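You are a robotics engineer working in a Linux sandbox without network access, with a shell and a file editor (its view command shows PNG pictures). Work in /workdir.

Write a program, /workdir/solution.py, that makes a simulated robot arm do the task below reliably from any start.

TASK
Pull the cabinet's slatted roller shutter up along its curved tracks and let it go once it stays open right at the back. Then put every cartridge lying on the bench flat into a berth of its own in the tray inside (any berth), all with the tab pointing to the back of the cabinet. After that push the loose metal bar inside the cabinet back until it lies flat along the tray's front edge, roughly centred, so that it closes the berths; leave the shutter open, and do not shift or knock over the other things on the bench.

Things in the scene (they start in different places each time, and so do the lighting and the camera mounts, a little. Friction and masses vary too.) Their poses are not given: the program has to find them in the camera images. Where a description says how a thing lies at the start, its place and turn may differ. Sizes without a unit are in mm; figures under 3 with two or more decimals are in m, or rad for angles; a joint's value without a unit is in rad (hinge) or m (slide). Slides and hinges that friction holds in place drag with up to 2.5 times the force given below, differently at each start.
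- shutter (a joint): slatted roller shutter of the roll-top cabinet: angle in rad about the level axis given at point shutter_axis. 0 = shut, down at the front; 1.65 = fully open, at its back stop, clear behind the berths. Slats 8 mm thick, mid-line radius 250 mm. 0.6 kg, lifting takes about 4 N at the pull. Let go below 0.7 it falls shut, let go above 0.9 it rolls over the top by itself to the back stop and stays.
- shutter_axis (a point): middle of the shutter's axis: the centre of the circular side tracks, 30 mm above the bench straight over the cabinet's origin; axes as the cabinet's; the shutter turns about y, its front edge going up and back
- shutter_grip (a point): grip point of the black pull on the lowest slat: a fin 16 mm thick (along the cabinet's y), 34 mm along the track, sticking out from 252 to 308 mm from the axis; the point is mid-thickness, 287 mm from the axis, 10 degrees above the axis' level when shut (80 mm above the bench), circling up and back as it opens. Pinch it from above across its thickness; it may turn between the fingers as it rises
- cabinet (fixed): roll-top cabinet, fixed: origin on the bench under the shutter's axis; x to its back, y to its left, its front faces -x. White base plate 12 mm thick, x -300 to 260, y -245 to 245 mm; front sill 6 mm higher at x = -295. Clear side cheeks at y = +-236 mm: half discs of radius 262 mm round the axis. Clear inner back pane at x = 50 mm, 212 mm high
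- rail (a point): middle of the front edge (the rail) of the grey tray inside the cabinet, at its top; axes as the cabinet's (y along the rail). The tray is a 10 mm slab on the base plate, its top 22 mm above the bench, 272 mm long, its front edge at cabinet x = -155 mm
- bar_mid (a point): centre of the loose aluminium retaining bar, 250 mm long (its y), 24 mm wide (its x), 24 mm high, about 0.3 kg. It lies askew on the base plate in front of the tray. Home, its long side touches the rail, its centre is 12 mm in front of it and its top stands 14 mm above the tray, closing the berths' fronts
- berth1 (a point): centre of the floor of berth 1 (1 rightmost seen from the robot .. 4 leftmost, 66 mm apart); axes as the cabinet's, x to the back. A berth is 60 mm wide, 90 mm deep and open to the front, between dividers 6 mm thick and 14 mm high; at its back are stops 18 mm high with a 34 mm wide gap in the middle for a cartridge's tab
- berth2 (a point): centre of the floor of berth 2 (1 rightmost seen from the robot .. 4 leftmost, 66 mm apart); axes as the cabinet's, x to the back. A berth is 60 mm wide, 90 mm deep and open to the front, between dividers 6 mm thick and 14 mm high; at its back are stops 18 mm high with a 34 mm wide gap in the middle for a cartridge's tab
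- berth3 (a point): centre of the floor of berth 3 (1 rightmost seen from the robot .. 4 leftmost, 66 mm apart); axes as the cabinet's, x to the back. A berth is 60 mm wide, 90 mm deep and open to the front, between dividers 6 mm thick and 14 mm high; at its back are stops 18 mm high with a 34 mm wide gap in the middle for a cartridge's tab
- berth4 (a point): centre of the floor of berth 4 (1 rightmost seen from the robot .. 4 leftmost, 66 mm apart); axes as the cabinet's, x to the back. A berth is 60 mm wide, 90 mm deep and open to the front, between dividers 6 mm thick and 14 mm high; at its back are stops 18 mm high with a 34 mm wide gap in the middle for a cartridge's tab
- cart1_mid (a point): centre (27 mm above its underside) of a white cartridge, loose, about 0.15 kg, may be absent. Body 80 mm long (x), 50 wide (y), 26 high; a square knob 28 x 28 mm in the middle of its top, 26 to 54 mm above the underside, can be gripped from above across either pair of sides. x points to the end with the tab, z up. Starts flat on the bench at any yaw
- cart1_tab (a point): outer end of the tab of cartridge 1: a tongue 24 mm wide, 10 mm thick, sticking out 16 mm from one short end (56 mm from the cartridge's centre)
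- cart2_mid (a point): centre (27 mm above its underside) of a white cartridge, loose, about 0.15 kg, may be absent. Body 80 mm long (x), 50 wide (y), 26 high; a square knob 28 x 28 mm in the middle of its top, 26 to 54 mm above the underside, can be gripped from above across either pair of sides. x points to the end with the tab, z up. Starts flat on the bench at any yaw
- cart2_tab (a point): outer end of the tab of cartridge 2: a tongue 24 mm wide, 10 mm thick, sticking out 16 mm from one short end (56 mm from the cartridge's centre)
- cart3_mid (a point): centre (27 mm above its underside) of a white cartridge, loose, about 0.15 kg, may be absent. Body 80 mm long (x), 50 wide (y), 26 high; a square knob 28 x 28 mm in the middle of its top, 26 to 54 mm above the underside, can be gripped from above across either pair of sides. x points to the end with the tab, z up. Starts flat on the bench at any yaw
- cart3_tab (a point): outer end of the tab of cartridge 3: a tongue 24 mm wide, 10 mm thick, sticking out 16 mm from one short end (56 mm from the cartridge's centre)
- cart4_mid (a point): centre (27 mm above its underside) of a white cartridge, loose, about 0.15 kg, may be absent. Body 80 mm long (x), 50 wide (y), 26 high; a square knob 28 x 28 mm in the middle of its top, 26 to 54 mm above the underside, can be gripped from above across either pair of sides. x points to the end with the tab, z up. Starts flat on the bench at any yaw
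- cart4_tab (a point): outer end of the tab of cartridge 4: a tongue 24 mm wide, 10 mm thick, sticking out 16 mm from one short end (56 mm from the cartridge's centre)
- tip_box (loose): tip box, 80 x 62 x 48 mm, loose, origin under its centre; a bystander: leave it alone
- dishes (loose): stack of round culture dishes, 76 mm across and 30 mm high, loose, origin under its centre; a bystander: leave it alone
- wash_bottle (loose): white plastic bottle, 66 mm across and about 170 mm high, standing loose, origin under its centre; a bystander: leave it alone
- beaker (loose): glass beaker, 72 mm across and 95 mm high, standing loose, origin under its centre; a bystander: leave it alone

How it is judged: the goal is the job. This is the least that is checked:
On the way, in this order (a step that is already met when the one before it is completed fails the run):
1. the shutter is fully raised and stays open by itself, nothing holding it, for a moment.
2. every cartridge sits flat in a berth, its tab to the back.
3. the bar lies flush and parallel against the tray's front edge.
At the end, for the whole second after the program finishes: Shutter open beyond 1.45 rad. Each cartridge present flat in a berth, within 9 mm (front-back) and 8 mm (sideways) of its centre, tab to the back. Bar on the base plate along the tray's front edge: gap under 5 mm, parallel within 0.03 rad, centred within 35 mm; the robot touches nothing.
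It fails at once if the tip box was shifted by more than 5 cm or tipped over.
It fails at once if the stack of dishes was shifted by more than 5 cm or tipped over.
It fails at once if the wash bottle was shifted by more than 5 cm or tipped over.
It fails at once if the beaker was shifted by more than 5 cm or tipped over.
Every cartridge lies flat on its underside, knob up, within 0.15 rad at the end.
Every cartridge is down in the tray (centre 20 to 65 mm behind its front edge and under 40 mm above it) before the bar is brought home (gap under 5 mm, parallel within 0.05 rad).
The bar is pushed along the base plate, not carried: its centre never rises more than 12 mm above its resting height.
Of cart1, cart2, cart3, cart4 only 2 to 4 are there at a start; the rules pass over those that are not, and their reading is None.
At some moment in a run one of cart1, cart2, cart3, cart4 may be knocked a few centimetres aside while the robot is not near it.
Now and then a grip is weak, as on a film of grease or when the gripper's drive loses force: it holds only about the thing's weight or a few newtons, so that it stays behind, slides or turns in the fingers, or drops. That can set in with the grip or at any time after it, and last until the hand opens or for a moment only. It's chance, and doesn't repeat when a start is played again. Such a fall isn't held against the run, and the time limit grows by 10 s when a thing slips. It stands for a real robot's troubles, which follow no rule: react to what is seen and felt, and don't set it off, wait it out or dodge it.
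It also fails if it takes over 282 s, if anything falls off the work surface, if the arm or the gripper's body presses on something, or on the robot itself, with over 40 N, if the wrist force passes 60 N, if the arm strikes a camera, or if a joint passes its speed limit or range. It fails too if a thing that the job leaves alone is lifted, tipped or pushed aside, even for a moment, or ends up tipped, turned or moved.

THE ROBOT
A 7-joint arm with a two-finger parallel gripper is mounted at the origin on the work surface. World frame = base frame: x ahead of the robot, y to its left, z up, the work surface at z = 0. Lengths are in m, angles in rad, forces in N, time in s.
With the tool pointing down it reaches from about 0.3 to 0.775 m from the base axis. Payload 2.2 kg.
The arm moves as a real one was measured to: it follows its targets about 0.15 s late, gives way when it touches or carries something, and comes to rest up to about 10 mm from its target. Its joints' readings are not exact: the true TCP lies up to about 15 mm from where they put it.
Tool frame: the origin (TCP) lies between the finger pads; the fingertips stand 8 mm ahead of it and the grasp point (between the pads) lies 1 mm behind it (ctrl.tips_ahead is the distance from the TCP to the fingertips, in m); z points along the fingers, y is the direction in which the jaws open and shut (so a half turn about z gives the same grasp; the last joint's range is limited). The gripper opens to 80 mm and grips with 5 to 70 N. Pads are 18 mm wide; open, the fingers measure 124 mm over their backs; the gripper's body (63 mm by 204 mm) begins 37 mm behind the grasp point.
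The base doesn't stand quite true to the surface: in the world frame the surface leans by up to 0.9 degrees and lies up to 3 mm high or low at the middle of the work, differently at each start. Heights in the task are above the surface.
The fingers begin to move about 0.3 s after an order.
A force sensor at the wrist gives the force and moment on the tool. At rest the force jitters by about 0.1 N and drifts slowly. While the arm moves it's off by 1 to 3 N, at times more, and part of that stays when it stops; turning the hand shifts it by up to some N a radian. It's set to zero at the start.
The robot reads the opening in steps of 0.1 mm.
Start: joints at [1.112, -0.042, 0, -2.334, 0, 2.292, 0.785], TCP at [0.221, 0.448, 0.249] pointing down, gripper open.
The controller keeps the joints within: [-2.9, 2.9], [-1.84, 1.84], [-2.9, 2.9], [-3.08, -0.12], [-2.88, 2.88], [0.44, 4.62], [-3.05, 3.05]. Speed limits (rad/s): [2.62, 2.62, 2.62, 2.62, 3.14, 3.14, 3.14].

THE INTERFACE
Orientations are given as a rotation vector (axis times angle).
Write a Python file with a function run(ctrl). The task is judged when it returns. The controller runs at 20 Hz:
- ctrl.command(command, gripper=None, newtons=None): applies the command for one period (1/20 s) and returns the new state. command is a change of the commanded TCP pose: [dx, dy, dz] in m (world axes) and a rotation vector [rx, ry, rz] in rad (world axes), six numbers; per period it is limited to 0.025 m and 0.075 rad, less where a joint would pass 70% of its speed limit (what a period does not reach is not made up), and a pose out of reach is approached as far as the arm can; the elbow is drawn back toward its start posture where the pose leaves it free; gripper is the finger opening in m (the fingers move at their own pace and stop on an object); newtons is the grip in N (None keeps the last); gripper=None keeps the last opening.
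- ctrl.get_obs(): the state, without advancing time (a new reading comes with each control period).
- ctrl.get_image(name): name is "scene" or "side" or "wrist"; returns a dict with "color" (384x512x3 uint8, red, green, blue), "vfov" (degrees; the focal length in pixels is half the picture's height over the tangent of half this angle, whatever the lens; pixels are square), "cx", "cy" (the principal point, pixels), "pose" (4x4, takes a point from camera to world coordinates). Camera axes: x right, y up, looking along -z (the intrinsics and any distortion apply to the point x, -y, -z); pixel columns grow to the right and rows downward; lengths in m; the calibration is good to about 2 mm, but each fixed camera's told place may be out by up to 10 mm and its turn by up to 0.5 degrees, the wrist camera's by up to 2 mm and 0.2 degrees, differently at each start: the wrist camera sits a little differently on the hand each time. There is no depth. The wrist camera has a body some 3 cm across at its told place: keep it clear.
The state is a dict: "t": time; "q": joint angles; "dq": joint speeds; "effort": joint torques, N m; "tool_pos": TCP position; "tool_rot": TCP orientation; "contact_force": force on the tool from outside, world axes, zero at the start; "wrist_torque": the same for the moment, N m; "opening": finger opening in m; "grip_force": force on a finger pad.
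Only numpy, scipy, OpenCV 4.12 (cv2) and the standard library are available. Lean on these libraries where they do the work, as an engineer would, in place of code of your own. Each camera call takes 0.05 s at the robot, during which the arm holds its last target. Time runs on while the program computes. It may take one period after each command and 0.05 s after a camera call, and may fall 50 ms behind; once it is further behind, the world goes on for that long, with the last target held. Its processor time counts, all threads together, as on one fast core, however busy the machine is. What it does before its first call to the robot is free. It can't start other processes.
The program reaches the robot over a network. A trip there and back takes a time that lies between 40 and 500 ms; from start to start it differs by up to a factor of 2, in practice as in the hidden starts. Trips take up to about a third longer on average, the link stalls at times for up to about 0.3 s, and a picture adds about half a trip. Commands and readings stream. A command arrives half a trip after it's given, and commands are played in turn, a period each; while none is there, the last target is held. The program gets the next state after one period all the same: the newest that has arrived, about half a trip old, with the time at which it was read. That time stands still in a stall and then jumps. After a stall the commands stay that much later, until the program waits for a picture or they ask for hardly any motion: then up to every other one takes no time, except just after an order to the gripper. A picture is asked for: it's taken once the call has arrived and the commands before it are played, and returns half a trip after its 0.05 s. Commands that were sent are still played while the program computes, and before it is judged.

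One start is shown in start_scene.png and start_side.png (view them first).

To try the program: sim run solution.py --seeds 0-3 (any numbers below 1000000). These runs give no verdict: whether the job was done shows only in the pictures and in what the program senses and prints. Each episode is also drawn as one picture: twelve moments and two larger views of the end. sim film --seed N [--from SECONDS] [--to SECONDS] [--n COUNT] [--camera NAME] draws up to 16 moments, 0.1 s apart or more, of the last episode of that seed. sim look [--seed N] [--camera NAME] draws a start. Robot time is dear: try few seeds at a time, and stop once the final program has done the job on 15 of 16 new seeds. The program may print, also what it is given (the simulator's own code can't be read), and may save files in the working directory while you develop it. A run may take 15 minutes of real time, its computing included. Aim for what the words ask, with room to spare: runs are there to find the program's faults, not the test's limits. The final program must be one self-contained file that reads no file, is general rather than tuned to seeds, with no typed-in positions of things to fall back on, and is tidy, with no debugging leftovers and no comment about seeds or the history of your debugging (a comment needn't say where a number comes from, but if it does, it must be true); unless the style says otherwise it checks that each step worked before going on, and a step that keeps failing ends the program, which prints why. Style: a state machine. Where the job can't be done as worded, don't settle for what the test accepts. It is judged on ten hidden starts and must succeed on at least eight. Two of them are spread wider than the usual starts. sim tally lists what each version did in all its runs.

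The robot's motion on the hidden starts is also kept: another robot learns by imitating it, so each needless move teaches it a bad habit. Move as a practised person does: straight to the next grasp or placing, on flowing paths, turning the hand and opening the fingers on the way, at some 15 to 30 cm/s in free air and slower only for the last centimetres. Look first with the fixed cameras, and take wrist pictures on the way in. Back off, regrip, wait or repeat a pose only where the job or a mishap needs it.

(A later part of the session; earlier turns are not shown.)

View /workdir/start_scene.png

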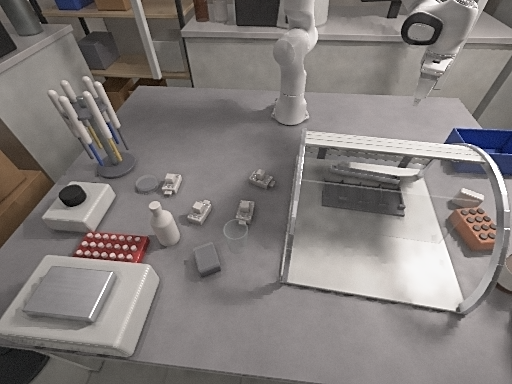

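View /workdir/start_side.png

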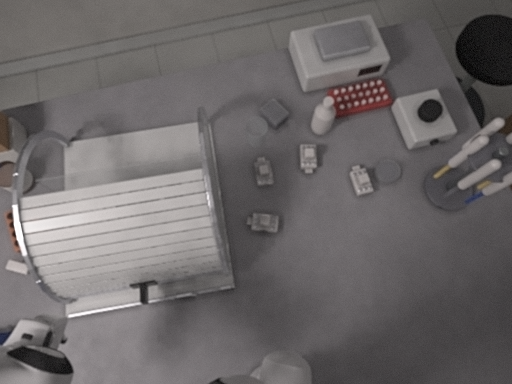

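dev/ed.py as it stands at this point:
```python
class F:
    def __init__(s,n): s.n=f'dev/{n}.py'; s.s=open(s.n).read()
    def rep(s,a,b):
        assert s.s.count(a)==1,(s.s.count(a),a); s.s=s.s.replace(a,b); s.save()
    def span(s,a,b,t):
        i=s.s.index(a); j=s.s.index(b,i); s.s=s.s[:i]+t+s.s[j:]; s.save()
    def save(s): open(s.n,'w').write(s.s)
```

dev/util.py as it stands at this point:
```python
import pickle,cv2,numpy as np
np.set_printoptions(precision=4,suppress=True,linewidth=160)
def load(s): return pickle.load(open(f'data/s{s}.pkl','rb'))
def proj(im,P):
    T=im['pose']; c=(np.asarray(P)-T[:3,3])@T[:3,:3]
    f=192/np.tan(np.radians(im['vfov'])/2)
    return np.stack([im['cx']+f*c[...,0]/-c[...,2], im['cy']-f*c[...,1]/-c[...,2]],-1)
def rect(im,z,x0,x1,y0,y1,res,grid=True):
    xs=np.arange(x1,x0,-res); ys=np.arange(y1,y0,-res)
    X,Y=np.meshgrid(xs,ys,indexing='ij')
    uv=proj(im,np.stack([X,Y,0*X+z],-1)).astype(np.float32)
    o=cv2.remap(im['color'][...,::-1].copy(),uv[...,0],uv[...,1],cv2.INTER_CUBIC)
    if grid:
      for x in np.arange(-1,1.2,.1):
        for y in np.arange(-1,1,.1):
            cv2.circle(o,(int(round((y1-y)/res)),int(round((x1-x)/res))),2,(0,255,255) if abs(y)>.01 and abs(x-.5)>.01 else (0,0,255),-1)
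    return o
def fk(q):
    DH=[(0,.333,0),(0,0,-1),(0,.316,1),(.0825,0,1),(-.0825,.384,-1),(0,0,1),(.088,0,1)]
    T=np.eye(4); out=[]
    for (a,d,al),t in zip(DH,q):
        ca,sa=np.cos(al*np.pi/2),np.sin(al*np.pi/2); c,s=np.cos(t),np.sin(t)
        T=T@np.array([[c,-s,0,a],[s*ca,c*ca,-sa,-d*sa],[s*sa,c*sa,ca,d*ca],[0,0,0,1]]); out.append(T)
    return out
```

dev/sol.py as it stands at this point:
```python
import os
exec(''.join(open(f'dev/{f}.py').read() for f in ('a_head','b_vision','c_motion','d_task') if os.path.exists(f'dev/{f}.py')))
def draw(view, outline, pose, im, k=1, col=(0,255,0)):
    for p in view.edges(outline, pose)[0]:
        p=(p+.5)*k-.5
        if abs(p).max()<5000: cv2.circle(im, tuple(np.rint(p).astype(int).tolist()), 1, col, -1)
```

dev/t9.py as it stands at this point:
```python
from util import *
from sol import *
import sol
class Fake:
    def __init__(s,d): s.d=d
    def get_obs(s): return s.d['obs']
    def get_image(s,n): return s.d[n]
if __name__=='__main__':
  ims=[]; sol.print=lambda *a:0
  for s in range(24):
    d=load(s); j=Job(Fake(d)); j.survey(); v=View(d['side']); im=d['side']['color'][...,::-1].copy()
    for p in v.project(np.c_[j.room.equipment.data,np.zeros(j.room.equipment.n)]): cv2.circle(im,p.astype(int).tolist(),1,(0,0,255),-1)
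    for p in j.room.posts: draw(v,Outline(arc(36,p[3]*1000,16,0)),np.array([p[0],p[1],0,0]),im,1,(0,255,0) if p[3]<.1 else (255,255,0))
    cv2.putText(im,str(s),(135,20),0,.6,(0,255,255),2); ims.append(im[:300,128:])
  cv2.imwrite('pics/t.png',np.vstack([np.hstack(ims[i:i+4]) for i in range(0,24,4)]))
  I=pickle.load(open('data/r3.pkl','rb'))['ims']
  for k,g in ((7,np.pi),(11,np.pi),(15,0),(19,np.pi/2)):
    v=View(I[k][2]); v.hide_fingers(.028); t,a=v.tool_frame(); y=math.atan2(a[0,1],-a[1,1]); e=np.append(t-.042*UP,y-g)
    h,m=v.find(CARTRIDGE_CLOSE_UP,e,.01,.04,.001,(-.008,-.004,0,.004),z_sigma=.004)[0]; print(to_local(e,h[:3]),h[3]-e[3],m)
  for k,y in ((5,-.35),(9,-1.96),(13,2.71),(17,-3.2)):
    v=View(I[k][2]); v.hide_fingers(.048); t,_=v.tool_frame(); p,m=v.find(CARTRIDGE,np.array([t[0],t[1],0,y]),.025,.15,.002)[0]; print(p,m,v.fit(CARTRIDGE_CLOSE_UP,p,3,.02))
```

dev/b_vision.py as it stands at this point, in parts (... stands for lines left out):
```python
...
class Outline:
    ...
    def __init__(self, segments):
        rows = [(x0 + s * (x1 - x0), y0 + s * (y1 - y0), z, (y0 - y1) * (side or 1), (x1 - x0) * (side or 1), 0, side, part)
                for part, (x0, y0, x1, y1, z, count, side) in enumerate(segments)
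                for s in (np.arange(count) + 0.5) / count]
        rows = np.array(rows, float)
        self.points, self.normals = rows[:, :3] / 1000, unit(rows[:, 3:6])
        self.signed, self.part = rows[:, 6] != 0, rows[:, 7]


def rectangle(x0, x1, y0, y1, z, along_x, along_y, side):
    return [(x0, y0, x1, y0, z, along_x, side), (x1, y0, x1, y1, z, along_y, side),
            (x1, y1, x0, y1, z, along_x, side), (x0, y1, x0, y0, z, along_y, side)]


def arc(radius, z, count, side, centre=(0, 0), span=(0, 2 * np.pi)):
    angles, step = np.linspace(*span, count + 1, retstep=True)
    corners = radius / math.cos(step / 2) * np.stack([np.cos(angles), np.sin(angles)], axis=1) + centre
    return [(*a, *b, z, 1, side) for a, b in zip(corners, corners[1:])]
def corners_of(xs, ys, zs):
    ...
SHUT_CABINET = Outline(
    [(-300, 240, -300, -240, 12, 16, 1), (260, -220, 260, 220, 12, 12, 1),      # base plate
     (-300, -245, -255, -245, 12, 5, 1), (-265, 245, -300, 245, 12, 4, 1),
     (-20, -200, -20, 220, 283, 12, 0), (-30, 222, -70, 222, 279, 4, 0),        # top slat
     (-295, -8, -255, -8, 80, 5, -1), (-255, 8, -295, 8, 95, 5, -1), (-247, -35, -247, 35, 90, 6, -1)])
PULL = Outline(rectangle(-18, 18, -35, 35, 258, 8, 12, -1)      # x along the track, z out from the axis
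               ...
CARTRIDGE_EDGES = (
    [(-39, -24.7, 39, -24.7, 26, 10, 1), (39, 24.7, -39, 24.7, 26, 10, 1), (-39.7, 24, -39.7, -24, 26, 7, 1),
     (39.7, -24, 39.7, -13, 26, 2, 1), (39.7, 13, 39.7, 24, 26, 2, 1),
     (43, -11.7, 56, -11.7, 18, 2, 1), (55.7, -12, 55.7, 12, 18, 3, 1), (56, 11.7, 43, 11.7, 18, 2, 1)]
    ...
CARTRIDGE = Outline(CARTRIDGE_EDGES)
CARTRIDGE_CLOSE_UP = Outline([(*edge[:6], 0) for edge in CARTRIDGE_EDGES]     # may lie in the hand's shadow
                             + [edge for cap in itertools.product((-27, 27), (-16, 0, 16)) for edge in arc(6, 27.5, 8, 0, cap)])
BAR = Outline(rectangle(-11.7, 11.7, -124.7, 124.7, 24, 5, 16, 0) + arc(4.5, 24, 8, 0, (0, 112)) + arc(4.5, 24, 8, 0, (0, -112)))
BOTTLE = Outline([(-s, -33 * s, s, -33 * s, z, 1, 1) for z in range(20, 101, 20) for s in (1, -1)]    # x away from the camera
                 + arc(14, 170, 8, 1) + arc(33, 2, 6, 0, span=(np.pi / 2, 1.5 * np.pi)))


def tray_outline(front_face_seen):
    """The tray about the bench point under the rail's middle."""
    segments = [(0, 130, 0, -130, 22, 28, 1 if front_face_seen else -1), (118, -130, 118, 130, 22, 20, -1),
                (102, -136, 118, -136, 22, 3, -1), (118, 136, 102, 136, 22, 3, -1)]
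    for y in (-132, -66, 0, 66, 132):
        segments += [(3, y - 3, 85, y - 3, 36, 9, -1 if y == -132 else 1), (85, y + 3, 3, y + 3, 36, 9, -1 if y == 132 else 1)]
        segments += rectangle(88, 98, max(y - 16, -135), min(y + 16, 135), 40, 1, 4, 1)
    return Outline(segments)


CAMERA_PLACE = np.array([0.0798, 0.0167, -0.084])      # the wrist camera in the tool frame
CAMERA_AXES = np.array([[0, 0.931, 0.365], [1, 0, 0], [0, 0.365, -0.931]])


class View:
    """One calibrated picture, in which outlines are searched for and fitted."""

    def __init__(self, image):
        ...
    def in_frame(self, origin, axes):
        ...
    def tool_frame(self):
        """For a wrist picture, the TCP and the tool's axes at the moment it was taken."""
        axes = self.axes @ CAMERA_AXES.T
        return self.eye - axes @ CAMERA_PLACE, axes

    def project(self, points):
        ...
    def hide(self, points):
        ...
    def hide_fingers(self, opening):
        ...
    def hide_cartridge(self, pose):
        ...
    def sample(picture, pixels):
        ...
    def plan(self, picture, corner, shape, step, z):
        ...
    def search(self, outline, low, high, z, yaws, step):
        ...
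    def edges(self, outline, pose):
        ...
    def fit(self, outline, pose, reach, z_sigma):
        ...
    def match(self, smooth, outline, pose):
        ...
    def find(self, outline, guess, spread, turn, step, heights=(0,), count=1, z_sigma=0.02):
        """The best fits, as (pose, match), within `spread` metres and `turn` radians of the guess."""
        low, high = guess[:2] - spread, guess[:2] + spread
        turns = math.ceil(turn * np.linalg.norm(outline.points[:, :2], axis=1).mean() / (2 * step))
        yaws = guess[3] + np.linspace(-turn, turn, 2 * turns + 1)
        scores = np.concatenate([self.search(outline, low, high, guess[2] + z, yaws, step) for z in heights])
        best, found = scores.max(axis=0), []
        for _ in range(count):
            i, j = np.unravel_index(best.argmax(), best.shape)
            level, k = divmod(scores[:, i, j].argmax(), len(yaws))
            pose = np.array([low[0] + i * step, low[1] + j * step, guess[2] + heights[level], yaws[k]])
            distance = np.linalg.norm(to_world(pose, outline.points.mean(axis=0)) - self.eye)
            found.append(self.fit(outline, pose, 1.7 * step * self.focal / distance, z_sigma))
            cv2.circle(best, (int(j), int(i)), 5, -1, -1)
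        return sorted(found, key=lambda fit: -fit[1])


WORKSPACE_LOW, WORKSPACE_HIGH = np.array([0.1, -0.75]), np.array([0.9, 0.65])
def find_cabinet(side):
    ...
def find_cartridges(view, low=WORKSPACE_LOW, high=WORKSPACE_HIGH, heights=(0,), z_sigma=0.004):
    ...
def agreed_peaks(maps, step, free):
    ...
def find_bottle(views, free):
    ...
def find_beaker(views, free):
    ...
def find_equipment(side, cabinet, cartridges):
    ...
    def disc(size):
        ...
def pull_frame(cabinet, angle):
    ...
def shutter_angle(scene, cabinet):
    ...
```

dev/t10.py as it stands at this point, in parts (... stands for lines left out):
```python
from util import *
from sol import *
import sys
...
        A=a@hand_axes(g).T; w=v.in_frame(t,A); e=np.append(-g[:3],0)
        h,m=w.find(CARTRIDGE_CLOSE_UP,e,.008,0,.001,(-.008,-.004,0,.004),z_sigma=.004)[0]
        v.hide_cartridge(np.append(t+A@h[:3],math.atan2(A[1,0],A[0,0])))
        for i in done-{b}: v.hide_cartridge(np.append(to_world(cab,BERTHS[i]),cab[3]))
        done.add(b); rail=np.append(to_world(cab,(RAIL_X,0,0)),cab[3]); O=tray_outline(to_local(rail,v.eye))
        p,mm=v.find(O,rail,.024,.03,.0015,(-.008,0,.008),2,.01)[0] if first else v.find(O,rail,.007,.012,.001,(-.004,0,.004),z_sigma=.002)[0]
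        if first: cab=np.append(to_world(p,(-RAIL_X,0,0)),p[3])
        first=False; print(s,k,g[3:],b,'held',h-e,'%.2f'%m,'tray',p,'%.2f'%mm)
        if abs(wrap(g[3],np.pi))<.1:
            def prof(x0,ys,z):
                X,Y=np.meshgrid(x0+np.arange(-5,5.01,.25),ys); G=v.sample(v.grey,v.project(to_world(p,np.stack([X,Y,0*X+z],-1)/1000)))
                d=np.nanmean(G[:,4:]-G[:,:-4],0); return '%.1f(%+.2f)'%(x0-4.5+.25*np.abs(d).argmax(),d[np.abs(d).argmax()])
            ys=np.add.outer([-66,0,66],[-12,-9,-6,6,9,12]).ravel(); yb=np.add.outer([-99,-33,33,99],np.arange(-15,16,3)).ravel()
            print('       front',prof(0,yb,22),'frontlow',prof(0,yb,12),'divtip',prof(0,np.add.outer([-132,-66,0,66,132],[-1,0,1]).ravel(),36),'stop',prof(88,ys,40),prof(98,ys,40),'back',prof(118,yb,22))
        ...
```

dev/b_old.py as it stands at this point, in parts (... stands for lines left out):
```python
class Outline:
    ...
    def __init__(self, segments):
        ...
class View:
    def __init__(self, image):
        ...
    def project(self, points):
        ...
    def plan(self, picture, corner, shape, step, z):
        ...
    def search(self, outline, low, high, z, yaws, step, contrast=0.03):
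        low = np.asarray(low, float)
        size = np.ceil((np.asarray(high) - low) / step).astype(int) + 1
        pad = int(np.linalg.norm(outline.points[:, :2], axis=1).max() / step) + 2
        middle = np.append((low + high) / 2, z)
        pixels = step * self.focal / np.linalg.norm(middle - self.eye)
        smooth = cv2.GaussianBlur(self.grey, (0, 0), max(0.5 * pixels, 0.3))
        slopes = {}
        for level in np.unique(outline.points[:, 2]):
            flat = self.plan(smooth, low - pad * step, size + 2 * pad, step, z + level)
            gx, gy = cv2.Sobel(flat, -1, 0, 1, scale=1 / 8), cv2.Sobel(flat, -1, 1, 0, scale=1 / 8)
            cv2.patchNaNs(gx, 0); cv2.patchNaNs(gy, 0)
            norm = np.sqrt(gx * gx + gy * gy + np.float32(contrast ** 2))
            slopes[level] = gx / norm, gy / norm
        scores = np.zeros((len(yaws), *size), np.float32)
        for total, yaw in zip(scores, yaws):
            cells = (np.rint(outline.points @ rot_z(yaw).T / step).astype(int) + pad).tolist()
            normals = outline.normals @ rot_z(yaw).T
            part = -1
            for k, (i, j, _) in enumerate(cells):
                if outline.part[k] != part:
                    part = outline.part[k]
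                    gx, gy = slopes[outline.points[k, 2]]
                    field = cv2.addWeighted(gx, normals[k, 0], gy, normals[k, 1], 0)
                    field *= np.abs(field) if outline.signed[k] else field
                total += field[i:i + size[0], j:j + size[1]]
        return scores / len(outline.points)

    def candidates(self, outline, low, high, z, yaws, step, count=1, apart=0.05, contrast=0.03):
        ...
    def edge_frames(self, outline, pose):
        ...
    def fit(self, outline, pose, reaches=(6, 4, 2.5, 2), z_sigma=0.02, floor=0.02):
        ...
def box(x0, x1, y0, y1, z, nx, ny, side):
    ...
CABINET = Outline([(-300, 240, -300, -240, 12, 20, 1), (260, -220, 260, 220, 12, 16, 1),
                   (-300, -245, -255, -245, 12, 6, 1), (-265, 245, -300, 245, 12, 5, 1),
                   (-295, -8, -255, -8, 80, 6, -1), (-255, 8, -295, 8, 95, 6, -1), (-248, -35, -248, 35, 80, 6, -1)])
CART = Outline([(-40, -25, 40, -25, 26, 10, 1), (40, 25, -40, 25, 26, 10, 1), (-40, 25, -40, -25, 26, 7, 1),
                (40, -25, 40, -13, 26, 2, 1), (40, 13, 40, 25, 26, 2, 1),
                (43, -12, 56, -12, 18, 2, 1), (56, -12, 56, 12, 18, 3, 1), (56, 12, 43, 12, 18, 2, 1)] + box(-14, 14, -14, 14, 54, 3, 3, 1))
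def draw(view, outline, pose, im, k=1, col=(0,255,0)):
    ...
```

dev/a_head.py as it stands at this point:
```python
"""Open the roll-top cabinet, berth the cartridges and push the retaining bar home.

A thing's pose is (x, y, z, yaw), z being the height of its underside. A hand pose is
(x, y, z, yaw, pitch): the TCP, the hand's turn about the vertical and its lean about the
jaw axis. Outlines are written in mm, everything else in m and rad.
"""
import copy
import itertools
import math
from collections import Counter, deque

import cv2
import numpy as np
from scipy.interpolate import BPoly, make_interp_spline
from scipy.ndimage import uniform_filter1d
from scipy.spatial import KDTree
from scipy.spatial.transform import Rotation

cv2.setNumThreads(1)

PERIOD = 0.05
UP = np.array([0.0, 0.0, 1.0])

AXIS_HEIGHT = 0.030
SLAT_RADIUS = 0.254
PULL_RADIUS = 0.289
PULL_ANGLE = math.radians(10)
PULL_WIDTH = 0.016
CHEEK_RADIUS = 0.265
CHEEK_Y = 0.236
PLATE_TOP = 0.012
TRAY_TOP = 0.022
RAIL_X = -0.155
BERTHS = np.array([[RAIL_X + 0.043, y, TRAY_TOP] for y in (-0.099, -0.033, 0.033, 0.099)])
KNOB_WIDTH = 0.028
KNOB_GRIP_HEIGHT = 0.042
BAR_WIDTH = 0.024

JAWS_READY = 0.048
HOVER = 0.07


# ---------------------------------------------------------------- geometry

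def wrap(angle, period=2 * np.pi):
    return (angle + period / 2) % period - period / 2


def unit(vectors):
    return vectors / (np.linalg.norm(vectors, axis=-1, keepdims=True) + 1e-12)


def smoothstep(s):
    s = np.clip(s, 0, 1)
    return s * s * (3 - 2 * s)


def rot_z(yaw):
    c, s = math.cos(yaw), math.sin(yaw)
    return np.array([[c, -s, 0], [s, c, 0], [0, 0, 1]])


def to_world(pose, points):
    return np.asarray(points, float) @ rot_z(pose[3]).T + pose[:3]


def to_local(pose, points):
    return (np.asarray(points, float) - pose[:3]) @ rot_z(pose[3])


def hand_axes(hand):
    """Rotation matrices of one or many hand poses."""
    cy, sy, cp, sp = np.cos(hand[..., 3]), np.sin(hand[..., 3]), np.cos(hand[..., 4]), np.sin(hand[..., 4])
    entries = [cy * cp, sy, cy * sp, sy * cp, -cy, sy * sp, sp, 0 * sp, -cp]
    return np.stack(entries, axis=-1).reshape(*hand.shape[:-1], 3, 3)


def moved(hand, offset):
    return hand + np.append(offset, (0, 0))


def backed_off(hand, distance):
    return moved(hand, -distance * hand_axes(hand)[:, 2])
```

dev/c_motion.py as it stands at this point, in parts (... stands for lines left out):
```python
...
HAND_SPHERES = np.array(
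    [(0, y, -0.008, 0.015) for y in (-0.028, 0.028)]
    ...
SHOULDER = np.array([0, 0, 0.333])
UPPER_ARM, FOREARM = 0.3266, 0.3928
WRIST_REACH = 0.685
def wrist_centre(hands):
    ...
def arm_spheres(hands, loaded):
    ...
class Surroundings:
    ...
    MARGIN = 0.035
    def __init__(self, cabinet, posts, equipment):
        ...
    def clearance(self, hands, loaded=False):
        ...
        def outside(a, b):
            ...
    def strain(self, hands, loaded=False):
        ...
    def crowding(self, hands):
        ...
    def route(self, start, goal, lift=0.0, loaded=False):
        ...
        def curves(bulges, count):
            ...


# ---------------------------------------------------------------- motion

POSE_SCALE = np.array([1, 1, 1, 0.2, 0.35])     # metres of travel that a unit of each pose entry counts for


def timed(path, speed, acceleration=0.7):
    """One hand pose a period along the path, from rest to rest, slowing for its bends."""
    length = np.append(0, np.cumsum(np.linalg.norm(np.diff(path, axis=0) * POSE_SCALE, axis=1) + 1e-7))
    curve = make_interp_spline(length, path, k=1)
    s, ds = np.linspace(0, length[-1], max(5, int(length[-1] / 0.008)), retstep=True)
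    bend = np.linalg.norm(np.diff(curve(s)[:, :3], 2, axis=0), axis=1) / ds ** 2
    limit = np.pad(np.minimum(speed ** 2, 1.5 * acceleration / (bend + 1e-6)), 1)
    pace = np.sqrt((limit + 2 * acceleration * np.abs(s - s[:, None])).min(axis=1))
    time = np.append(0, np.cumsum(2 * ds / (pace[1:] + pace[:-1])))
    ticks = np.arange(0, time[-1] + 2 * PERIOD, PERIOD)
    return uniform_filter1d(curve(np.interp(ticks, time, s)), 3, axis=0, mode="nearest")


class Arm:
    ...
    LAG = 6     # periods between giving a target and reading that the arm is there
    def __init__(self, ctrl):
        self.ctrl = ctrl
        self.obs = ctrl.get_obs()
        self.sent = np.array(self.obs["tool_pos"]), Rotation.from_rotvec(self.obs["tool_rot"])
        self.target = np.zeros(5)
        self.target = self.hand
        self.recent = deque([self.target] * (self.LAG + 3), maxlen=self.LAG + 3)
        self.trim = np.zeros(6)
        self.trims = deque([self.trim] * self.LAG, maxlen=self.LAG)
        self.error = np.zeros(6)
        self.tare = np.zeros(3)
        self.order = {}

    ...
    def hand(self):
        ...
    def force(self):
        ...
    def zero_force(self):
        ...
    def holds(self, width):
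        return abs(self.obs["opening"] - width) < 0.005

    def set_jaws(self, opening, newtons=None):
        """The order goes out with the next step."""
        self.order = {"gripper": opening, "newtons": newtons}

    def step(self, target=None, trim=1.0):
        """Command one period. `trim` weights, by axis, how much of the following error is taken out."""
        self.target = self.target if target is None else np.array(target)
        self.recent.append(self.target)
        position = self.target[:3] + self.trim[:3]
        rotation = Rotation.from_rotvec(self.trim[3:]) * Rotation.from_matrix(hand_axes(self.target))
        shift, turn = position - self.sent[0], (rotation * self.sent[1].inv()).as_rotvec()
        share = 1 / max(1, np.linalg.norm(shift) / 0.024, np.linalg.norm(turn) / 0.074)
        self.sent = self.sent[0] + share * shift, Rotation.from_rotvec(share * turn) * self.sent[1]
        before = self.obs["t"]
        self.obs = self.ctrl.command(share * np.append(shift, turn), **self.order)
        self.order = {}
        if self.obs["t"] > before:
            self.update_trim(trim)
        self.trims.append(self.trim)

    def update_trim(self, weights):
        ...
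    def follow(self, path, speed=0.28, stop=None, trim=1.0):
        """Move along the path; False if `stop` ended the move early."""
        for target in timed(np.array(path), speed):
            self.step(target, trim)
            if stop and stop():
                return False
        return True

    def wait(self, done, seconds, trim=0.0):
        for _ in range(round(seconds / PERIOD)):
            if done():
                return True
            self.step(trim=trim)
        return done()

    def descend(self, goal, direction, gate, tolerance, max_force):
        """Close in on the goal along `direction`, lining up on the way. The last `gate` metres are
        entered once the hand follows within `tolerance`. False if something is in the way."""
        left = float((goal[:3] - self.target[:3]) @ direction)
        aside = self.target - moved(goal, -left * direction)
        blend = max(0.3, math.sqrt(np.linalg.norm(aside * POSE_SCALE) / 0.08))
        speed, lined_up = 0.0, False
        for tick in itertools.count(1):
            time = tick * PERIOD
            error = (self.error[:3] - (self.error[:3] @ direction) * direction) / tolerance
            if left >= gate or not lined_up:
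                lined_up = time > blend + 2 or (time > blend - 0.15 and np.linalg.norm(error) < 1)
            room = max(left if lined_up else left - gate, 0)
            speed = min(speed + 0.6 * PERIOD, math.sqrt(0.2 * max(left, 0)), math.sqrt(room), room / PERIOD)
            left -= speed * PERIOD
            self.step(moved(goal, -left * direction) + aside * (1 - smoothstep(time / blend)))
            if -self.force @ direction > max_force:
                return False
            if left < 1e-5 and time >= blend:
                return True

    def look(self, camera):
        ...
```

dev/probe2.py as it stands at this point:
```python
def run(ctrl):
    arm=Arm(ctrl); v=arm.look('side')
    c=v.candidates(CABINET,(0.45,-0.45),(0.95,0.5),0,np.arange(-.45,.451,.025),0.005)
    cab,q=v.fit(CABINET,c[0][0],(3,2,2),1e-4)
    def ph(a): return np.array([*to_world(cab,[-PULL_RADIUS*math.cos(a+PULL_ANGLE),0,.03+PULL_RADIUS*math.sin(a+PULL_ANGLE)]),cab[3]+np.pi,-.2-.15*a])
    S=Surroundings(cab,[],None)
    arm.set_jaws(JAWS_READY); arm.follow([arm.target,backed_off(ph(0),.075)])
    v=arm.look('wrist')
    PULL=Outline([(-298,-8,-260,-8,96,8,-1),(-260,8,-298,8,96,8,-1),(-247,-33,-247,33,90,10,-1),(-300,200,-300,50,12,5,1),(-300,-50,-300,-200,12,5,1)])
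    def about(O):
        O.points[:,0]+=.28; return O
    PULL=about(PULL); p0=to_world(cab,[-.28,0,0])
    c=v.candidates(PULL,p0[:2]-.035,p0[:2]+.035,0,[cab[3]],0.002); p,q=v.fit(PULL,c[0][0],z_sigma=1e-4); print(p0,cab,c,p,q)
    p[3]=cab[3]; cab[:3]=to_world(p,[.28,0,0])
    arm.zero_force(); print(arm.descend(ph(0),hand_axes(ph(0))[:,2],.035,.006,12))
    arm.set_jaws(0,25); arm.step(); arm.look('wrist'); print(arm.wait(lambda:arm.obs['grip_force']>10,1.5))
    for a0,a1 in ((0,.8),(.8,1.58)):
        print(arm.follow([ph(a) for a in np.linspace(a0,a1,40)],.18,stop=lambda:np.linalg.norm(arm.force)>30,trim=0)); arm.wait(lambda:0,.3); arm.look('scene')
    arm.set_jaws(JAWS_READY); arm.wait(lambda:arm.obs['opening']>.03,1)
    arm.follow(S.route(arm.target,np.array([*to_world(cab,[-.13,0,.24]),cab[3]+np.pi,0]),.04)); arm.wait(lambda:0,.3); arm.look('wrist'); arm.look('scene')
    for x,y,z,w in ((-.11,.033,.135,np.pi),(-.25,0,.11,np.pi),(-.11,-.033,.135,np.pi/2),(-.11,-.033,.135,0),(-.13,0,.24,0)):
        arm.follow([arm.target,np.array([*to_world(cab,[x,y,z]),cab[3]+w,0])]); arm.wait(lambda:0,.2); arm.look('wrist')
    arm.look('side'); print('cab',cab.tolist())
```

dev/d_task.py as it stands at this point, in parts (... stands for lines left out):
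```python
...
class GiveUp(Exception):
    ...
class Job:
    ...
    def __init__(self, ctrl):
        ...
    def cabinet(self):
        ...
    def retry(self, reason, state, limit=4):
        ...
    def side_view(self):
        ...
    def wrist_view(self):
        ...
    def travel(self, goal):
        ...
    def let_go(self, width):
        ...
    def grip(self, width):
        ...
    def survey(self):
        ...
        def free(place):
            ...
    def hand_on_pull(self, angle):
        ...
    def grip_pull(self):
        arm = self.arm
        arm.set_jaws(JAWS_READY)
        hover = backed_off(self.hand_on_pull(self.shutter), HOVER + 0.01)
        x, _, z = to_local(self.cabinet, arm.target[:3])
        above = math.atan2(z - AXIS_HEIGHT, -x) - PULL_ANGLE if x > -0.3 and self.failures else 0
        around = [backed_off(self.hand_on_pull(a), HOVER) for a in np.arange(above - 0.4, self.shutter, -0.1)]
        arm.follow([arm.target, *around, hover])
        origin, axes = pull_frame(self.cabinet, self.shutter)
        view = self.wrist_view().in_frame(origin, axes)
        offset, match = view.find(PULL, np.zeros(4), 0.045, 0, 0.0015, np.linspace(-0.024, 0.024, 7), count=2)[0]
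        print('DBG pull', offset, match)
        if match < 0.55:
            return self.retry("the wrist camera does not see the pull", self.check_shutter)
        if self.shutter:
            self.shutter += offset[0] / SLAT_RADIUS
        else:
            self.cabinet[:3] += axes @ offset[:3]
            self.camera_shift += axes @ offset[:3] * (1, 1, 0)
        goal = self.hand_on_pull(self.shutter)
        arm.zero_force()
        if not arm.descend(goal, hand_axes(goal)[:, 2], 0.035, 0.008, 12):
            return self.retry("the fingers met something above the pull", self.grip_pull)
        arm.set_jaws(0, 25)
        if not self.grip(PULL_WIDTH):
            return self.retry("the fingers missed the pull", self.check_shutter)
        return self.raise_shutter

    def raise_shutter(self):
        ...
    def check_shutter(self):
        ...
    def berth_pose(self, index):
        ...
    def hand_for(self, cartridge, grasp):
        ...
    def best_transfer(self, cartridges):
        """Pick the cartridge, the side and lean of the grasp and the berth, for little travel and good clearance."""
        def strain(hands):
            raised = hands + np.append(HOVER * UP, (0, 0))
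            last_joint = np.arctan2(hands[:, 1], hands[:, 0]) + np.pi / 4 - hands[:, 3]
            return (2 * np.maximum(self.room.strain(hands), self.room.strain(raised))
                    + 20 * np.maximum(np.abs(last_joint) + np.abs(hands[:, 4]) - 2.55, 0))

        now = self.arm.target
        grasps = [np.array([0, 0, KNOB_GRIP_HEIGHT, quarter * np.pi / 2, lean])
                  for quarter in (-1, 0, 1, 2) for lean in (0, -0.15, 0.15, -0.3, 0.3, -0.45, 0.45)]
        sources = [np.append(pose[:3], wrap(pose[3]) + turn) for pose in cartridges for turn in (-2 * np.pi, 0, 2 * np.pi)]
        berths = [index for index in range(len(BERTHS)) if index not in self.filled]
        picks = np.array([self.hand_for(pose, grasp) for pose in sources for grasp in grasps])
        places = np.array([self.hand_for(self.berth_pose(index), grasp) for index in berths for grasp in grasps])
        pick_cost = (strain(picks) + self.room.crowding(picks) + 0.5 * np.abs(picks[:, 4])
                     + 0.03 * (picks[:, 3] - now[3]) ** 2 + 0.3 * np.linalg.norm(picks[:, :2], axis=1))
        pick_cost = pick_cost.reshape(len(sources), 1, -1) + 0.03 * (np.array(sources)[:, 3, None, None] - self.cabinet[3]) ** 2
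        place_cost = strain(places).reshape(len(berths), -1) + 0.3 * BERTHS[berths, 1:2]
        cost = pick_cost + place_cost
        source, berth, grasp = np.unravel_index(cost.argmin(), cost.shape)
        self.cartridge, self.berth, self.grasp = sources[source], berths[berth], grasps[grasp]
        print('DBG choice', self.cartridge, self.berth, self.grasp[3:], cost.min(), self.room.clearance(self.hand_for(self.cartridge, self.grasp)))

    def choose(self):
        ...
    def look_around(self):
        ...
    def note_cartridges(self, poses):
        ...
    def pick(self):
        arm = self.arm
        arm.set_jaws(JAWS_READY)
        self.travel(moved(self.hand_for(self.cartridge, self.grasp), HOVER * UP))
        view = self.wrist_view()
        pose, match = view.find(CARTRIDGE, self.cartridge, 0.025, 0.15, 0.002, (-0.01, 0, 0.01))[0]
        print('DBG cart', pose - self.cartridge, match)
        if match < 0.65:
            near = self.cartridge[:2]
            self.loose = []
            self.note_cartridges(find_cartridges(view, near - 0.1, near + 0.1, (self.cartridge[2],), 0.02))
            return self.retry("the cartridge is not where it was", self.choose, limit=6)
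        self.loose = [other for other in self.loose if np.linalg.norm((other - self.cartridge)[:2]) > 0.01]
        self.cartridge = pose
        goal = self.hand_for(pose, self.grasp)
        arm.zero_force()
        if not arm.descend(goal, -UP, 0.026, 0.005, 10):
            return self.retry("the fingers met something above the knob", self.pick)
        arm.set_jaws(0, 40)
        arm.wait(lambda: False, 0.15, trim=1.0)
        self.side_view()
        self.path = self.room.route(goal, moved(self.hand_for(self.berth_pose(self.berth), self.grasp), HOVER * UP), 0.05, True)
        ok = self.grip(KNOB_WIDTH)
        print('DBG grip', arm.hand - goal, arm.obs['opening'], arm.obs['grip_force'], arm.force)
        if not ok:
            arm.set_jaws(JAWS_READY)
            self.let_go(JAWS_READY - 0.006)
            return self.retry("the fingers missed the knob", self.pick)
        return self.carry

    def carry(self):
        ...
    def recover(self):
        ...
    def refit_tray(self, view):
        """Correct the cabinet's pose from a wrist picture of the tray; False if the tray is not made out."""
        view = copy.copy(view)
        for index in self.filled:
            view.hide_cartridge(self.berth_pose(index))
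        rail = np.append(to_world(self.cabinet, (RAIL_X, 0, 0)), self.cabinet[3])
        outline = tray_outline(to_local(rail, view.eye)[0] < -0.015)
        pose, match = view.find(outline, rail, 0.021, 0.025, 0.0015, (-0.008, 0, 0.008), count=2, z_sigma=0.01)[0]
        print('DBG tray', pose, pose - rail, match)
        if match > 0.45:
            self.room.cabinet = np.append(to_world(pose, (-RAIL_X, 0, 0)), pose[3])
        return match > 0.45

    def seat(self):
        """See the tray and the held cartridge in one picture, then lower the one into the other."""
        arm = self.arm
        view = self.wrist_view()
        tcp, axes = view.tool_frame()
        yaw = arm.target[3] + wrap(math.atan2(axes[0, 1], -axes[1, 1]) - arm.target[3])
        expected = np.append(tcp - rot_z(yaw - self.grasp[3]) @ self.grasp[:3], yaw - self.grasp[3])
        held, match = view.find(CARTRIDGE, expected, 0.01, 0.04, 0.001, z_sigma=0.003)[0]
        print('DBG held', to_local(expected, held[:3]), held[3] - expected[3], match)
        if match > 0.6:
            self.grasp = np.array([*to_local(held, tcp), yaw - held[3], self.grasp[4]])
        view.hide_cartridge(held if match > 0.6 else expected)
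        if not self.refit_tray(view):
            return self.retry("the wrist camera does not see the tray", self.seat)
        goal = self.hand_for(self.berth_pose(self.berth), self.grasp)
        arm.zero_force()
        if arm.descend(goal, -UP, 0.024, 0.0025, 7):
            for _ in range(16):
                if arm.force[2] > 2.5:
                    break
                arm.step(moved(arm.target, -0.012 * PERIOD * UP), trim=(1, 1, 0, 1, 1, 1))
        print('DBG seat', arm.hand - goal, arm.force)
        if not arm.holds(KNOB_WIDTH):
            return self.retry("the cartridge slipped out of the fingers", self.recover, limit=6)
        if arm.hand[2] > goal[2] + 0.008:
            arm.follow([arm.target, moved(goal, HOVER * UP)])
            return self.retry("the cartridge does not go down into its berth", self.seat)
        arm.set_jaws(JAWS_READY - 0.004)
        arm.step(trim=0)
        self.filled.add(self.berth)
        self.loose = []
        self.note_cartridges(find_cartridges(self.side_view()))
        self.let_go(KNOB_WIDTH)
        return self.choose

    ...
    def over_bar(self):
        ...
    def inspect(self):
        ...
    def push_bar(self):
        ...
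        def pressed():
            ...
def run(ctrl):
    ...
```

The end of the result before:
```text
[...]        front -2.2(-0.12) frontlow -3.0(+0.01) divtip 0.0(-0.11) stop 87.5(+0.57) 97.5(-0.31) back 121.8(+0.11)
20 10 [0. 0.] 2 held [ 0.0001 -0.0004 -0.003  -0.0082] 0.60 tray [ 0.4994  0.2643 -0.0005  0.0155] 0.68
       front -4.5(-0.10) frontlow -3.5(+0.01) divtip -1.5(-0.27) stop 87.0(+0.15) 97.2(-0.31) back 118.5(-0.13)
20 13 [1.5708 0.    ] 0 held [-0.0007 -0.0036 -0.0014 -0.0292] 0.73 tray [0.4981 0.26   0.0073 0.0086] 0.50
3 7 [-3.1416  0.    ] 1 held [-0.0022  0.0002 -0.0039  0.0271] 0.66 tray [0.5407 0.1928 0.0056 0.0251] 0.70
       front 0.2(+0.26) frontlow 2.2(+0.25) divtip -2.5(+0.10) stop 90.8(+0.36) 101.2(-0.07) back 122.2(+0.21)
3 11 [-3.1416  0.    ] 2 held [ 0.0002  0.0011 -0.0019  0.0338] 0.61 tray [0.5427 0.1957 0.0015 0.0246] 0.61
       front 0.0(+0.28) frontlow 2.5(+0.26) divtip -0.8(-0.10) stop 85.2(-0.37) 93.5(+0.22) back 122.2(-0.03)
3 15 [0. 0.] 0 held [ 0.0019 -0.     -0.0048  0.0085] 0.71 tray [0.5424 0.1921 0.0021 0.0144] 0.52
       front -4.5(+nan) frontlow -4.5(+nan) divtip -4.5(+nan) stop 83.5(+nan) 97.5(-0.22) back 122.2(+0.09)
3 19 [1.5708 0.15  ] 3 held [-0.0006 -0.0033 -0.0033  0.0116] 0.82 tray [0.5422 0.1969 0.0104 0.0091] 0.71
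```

```bash
cd /workdir; PYTHONPATH=dev python3 - <<'E'
from ed import F
v=F('b_vision')
v.rep("axis=1).mean() / (2 * step))","axis=1).max() / (2.5 * step))")
s=open('dev/t10.py').read()
s=s.replace("        first=False;","        D.append((v,p,g,s,k)); first=False;").replace("o=[]\n","o=[];D=[]\n",1)+"\npickle.dump([(v.__dict__,*r) for v,*r in D],open('data/trays.pkl','wb'))\n"
open('dev/t10.py','w').write(s)
E
python3 dev/t10.py 16 4 20 3 >/dev/null 2>&1
cat > dev/t12.py <<'E'
from util import *
from sol import *
import sol
D=[]
for d,*r in pickle.load(open('data/trays.pkl','rb')):
    v=View.__new__(View); v.__dict__=d; D.append((v,*r))
src=open('dev/b_vision.py').read(); src=src[src.index('def tray_outline'):src.index('CAMERA_PLACE')]
for st,bk in ((88,118),(88,120),(89,120),(90,120),(90,121),(90,122),(91,122),(92,122),(92,124)):
    exec(src.replace('88, 98',f'{st}, {st+10}').replace('118',str(bk)))
    R=[v.find(tray_outline(to_local(p,v.eye)),p,.006,.02,.001,(-.005,-.0025,0,.0025,.005),3,.003)[0] for v,p,g,s,k in D]
    print(st,bk,np.mean([m for _,m in R]))
    if (st,bk)==(90,121):
        for r,d in zip(R,D): print('   ',d[3:],d[2][3:],r)
E
python3 dev/t12.py
```

```text
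88 118 0.6597687468804967
88 120 0.6771718099207874
89 120 0.6849662783792762
90 120 0.6839098557378919
90 121 0.6900592743016732
    ('16', 6) [1.5708 0.    ] (array([ 0.5375,  0.107 ,  0.0072, -0.0173]), 0.8299755054515797)
    ('16', 9) [3.1416 0.3   ] (array([ 0.5422,  0.1073,  0.0026, -0.0068]), 0.6159567832946777)
    ('16', 10) [3.1416 0.3   ] (array([ 0.5395,  0.1061,  0.0058, -0.0178]), 0.7999310700789742)
    ('16', 13) [ 1.5708 -0.3   ] (array([ 0.5404,  0.1089,  0.0081, -0.0151]), 0.8066245532426678)
    ('16', 14) [ 1.5708 -0.3   ] (array([ 0.5397,  0.1089,  0.0078, -0.0181]), 0.7555268084416624)
    ('4', 6) [3.1416 0.    ] (array([ 0.5352,  0.2441,  0.0066, -0.0537]), 0.7096822310467156)
    ('4', 9) [0. 0.] (array([ 0.5368,  0.2438,  0.0073, -0.0576]), 0.8564936685905182)
    ('4', 14) [1.5708 0.    ] (array([ 0.5338,  0.2414,  0.0087, -0.0581]), 0.4521425664424896)
    ('4', 17) [1.5708 0.45  ] (array([ 0.545 ,  0.2563,  0.0154, -0.0437]), 0.29880204796791077)
    ('20', 6) [3.1416 0.    ] (array([0.4972, 0.262 , 0.0038, 0.0165]), 0.7273867703223413)
    ('20', 9) [0. 0.] (array([ 0.4979,  0.2639, -0.0002,  0.0116]), 0.7706793488049116)
    ('20', 10) [0. 0.] (array([0.4977, 0.2614, 0.004 , 0.0086]), 0.8156442081227022)
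    ('20', 13) [1.5708 0.    ] (array([0.4964, 0.2528, 0.0042, 0.0189]), 0.5686948895454407)
    ('3', 7) [-3.1416  0.    ] (array([0.5407, 0.1927, 0.006 , 0.0238]), 0.7656891853578629)
    ('3', 11) [-3.1416  0.    ] (array([0.5414, 0.1924, 0.0081, 0.0278]), 0.7362145679753002)
    ('3', 15) [0. 0.] (array([ 0.5401,  0.1925, -0.0002,  0.0154]), 0.5112401247024536)
    ('3', 19) [1.5708 0.15  ] (array([0.5412, 0.1966, 0.0077, 0.0123]), 0.7103233337402344)
90 122 0.6836573052512132
91 122 0.6842010275681026
92 122 0.6675231031143007
92 124 0.6674625134662806
```

```bash
cd /workdir; PYTHONPATH=dev python3 - <<'E'
from ed import F
v=F('b_vision')
v.s=v.s.replace('rectangle(88, 98,','rectangle(90, 100,').replace('118,','121,').replace('(102, -136','(104, -136').replace('136, 102,','136, 104,'); v.save()
v.span("        self.signed, self.part =","\n\n\ndef rectangle","        self.signed = rows[:, 6] != 0\n        self.parts = np.split(np.arange(len(rows)), np.cumsum([segment[5] for segment in segments])[:-1])")
v.rep(", 0, side, part)\n                for part, (x0, y0, x1, y1, z, count, side) in enumerate(segments)",", 0, side)\n                for x0, y0, x1, y1, z, count, side in segments")
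v.span("            cells = (np.rint","        return scores /","""            cells = np.rint(outline.points @ rot_z(yaw).T / step).astype(int)[:, :2] + pad
            normals = outline.normals @ rot_z(yaw).T
            for part in outline.parts:
                k, corner = part[0], cells[part].min(axis=0)
                window = tuple(map(slice, corner, cells[part].max(axis=0) + size))
                gx, gy = slopes[outline.points[k, 2]]
                field = cv2.addWeighted(gx[window], normals[k, 0], gy[window], normals[k, 1], 0)
                field *= np.abs(field) if outline.signed[k] else field
                for i, j in (cells[part] - corner).tolist():
                    total += field[i:i + size[0], j:j + size[1]]
""")
F('a_head').rep("RAIL_X + 0.043","RAIL_X + 0.045")
m=F('c_motion')
m.span('    def step(self','    def wait(','''    def step(self, target=None):
        """Command one period."""
        self.target = self.target if target is None else np.array(target)
        self.recent.append(self.target)
        offset = self.trim + (FRICTION_OFFSET @ rot_z(math.atan2(self.target[1], self.target[0])).T).ravel()
        position = self.target[:3] + offset[:3]
        rotation = Rotation.from_rotvec(offset[3:]) * Rotation.from_matrix(hand_axes(self.target))
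        shift, turn = position - self.sent[0], (rotation * self.sent[1].inv()).as_rotvec()
        share = 1 / max(1, np.linalg.norm(shift) / 0.024, np.linalg.norm(turn) / 0.074)
        self.sent = self.sent[0] + share * shift, Rotation.from_rotvec(share * turn) * self.sent[1]
        self.trims.append(self.trim)
        self.obs = self.ctrl.command(share * np.append(shift, turn), **self.order)
        self.order = {}

    def update_trim(self, gain):
        """Take out the error that neither an uncertain delay nor the trim still under way explains."""
        if self.obs["t"] == self.trimmed_at:
            return
        self.trimmed_at = self.obs["t"]
        position, rotation = self.obs["tool_pos"], Rotation.from_rotvec(self.obs["tool_rot"])
        past = np.array(self.recent)[:6]
        errors = np.hstack([past[:, :3] - position, (Rotation.from_matrix(hand_axes(past)) * rotation.inv()).as_rotvec()])
        errors -= self.trim - self.trims[0]
        limit = np.repeat([0.025, 0.1], 3)
        self.trim = np.clip(self.trim + gain * np.clip(0, errors.min(axis=0), errors.max(axis=0)), -limit, limit)

    def follow(self, path, speed=0.28, stop=None):
        """Move along the path; False if `stop` ended the move early."""
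        for target in timed(np.array(path), speed):
            self.step(target)
            if stop and stop():
                return False
        return True

''')
m.rep("def wait(self, done, seconds, trim=0.0):","def wait(self, done, seconds):"); m.rep("self.step(trim=trim)","self.step()")
m.rep("        self.error = np.zeros(6)\n","        self.trimmed_at = None\n")
m.span("    def descend(","    def look(",'''    def settle(self, seconds):
        self.wait(lambda: False, seconds)

    def descend(self, goal, direction, gate, tolerance, max_force):
        """Close in on the goal along `direction`, lining up on the way. The last `gate` metres are entered once
        the hand is on the line to within `tolerance` (along x, y, z). False if something is in the way."""
        left = float((goal[:3] - self.target[:3]) @ direction)
        aside = self.target - moved(goal, -left * direction)
        blend = max(0.3, math.sqrt(np.linalg.norm(aside * POSE_SCALE) / 0.1))
        speed, lined_up = 0.0, False
        for tick in itertools.count(1):
            time = tick * PERIOD
            error = (goal - self.hand)[:3]
            error -= (error @ direction) * direction
            if left >= gate or not lined_up:
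                lined_up = time > blend + 2.5 or (time > blend and np.linalg.norm(error / tolerance) < 1)
            if time > 0.45:
                self.update_trim(0.3 / (1 + speed / 0.05))
            room = max(left if lined_up else left - gate, 0)
            speed = min(speed + 0.6 * PERIOD, 0.025 + 1.1 * max(left, 0), math.sqrt(0.6 * room), room / PERIOD)
            left -= speed * PERIOD
            self.step(moved(goal, -left * direction) + aside * (1 - smoothstep(time / blend)))
            if -self.force @ direction > max_force:
                return False
            if left < 1e-5 and time >= blend:
                return True

''')
m.rep("\n\ndef timed(","""# Joint friction leaves a descending hand short and tipped. This shift and turn, written for a hand
# straight ahead of the base, make up for it.
FRICTION_OFFSET = np.array([[0.007, -0.001, -0.002], [0, -0.021, 0]])


def timed(""")
t=F('d_task')
t.rep("arm.wait(lambda: False, 0.3, trim=1.0)","arm.step()")
t.s=t.s.replace(", trim=0)",")").replace("(trim=0)","()").replace(", trim=(0, 0, 1, 0, 0, 0))",")"); t.save()
t.span("        if self.tray_fitted:\n","            self.room.cabinet =","""        guess = rail if self.tray_fitted else view.find(outline, rail, 0.024, 0.02, 0.002, (-0.008, 0, 0.008), 2, 0.01)[0][0]
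        pose, match = view.find(outline, guess, 0.006, 0.012, 0.001, (-0.003, 0, 0.003), 2, 0.002)[0]
        print('DBG tray', pose - rail, match)
        if match > (0.6 if self.tray_fitted else 0.5):
""")
t.span("        view = self.wrist_view()\n        self.refit_grasp","        self.refit_grasp","        arm.settle(0.1)\n        view = self.wrist_view()\n")
t.span("        if arm.descend(moved(goal, 0.001","        print('DBG seat'","""        arm.descend(goal, -UP, 0.02, np.array([0.003, 0.002, 1]), 6)
        for _ in range(24):     # a cartridge that grazes a divider slides in under light pressure
            if not arm.holds(KNOB_WIDTH) or (arm.force[2] > 1.5 and arm.hand[2] < goal[2] + 0.006):
                break
            arm.step(moved(arm.target, -0.012 * PERIOD * UP * (arm.force[2] < 8)))
""")
t.rep("        if match > 0.5:\n            self.grasp","        if match > 0.55:\n            self.grasp")
t.rep("        cost = pick_cost + place_cost\n","        crosswise = np.sin(np.array(grasps)[:, 3]) ** 2     # held that way, a cartridge hides most of the tray\n        cost = pick_cost + place_cost + 0.5 * crosswise\n")
t.rep("self.pick)\n        return self.carry","self.pick)\n        self.grasp[2] = arm.hand[2] - self.cartridge[2]\n        return self.carry")
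E
cat > dev/t13.py <<'E'
from t9 import *
import time
sol.print=lambda *a:0
for s in range(24):
    d=load(s); j=Job(Fake(d)); t=time.time(); j.survey(); t1=time.time()-t; t=time.time(); j.scan_bench(); t2=time.time()-t; j.arm.target=j.hand_on_pull(1.6); out=''
    while j.loose:
        j.best_transfer(j.loose); g=j.hand_for(j.cartridge,j.grasp); pl=j.hand_for(j.berth_pose(j.berth),j.grasp)
        a=j.room.route(j.arm.target,moved(g,HOVER*UP),max(0,.095-j.arm.target[2])); t=time.time(); b=j.room.route(g,moved(pl,HOVER*UP),.055,True); t3=time.time()-t
        out+=' | b%d q%d p%+.2f dy%+.1f c%3d/%3d/%3d z%.2f'%(j.berth,round(j.grasp[3]/1.57),j.grasp[4],g[3]-j.arm.target[3],*(1e3*x for x in (j.room.clearance(g),j.room.clearance(a[25:]).min(),j.room.clearance(b,True).min())),b[:,2].max())
        j.arm.target=pl; j.filled.add(j.berth); j.loose=[p for p in j.loose if np.linalg.norm((p-j.cartridge)[:2])>.01]
    print('%2d'%s,out)
print(t1,t2,t3)
E
python3 dev/t13.py
```

```text
 0  | b1 q2 p+0.00 dy-1.3 c112/ 33/ 33 z0.16 | b2 q2 p+0.00 dy-1.6 c125/ 31/ 35 z0.16 | b0 q2 p+0.30 dy-3.0 c 11/ 32/  1 z0.33 | b3 q2 p+0.45 dy-1.2 c 23/  2/-13 z0.40
 1  | b1 q2 p+0.00 dy-1.1 c 62/ 41/ 33 z0.21 | b2 q0 p+0.00 dy-2.2 c143/ 32/ 33 z0.19 | b0 q0 p-0.15 dy-1.4 c 27/ 36/  7 z0.33
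 2  | b1 q0 p+0.00 dy-1.2 c 29/ 26/ 27 z0.34 | b2 q2 p+0.15 dy+1.3 c 37/ 31/ 33 z0.33 | b0 q2 p+0.00 dy-2.4 c 93/ 34/ -3 z0.33
 3  | b1 q2 p+0.00 dy-0.4 c 96/ 28/ 33 z0.18 | b2 q2 p+0.00 dy-2.0 c176/ 30/ 35 z0.18 | b0 q0 p+0.00 dy-0.4 c 36/ 29/  6 z0.32 | b3 q2 p+0.00 dy-0.1 c 43/  0/ 23 z0.20
 4  | b1 q2 p+0.00 dy-1.6 c 90/ 29/ 35 z0.27 | b2 q0 p+0.00 dy-0.1 c 31/ 28/ 29 z0.33 | b0 q2 p+0.00 dy-0.2 c235/ 32/  0 z0.33 | b3 q1 p+0.45 dy-2.1 c 16/  3/-35 z0.40
 5  | b1 q2 p+0.30 dy-1.5 c 35/ 20/ 22 z0.33 | b2 q2 p+0.00 dy-2.3 c118/ 31/ 34 z0.27
 6  | b1 q0 p+0.00 dy-1.4 c 61/ 28/ 36 z0.22 | b2 q0 p+0.00 dy+0.3 c128/ 34/ 34 z0.17 | b3 q1 p+0.30 dy+2.0 c 28/ 25/ 17 z0.33 | b0 q2 p+0.30 dy-0.5 c 10/ 28/  8 z0.38
 7  | b1 q2 p+0.15 dy-2.0 c 27/ 21/ 27 z0.32 | b2 q0 p+0.00 dy-0.4 c 11/ 14/ 11 z0.32
 8  | b1 q2 p+0.00 dy-1.7 c140/ 38/ 33 z0.21 | b2 q0 p+0.00 dy-0.3 c 22/ 23/ 22 z0.26 | b0 q2 p+0.00 dy-0.1 c 50/ 35/  0 z0.29
 9  | b1 q2 p+0.00 dy-1.4 c 46/ 24/ 37 z0.26 | b2 q0 p+0.00 dy-0.8 c143/ 33/ 33 z0.16 | b0 q2 p+0.00 dy+1.0 c 70/ 34/  7 z0.27 | b3 q0 p+0.00 dy-1.1 c112/ 23/ 23 z0.20
10  | b1 q0 p+0.00 dy-1.7 c 57/ 26/ 32 z0.29 | b2 q0 p+0.45 dy+1.9 c 44/ 24/-16 z0.40 | b0 q1 p-0.30 dy-1.1 c 38/ 19/ 27 z0.35
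11  | b1 q0 p+0.00 dy-0.7 c 55/ 22/ 32 z0.30 | b2 q2 p+0.00 dy+1.0 c153/ 31/ 35 z0.31 | b0 q2 p+0.00 dy-2.1 c 88/ 33/  0 z0.33
12  | b1 q2 p+0.15 dy-1.5 c 51/ 22/ 33 z0.22 | b2 q0 p+0.30 dy-0.8 c 35/ 27/ 33 z0.31 | b0 q2 p+0.00 dy+0.3 c 31/ 35/  2 z0.33
13  | b1 q2 p+0.00 dy-1.2 c101/ 27/ 33 z0.22 | b2 q0 p+0.30 dy-2.0 c 28/ 22/ 12 z0.33 | b0 q2 p+0.30 dy+0.2 c  6/ 25/  0 z0.38 | b3 q1 p+0.45 dy-2.2 c  3/  2/-28 z0.38
14  | b1 q2 p+0.00 dy-1.4 c161/ 63/ 33 z0.21 | b0 q1 p+0.15 dy-1.7 c 39/ 31/ 31 z0.25
15  | b1 q0 p+0.00 dy-1.0 c183/ 49/ 32 z0.20 | b2 q0 p+0.00 dy+0.1 c188/ 34/ 34 z0.20 | b0 q0 p+0.45 dy+0.4 c 32/ 23/ 10 z0.27
16  | b1 q2 p+0.30 dy-1.0 c 47/ 21/ 33 z0.26 | b2 q0 p+0.00 dy-3.5 c 95/ 30/ 34 z0.16 | b3 q2 p+0.45 dy+0.6 c-15/ -8/-19 z0.40
17  | b1 q2 p+0.00 dy-0.9 c223/ 49/ 36 z0.29 | b2 q2 p+0.00 dy-1.5 c 44/ 33/ 34 z0.29 | b0 q2 p+0.00 dy-3.3 c104/ 35/ -1 z0.33 | b3 q0 p+0.45 dy-0.5 c  3/-13/-22 z0.40
18  | b1 q0 p+0.00 dy-1.4 c 78/ 40/ 32 z0.28 | b2 q0 p+0.00 dy-0.4 c247/ 30/ 34 z0.27 | b0 q0 p-0.30 dy-1.2 c 11/ 12/  7 z0.39 | b3 q0 p+0.30 dy+1.8 c 11/  3/-23 z0.40
19  | b1 q0 p+0.15 dy-3.1 c 36/ 37/ 33 z0.22 | b0 q1 p-0.15 dy-1.7 c 27/ 30/ 27 z0.26
20  | b1 q2 p+0.00 dy-2.4 c164/ 54/ 32 z0.23 | b2 q0 p+0.00 dy-1.7 c197/ 29/ 33 z0.24 | b0 q2 p+0.00 dy+0.5 c 73/ 31/ -1 z0.33
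21  | b1 q2 p+0.00 dy-1.6 c141/ 35/ 34 z0.20 | b2 q2 p+0.00 dy-1.9 c136/ 34/ 39 z0.17 | b0 q2 p+0.15 dy-1.4 c 46/ 34/  6 z0.30
22  | b1 q2 p+0.00 dy-1.7 c149/ 49/ 36 z0.25 | b2 q0 p+0.00 dy-3.4 c102/ 31/ 32 z0.22 | b0 q2 p+0.00 dy+0.9 c102/ 32/ -3 z0.33 | b3 q0 p-0.30 dy-1.8 c 10/ 10/ 10 z0.22
23  | b1 q2 p+0.00 dy-0.6 c115/ 52/ 34 z0.34 | b2 q2 p+0.15 dy-1.1 c 51/ 30/ 32 z0.31 | b0 q2 p+0.00 dy-1.8 c 31/ 33/  6 z0.33 | b3 q2 p+0.00 dy-3.5 c117/ 22/ 23 z0.31
0.702580451965332 0.28470611572265625 0.02262711524963379
```

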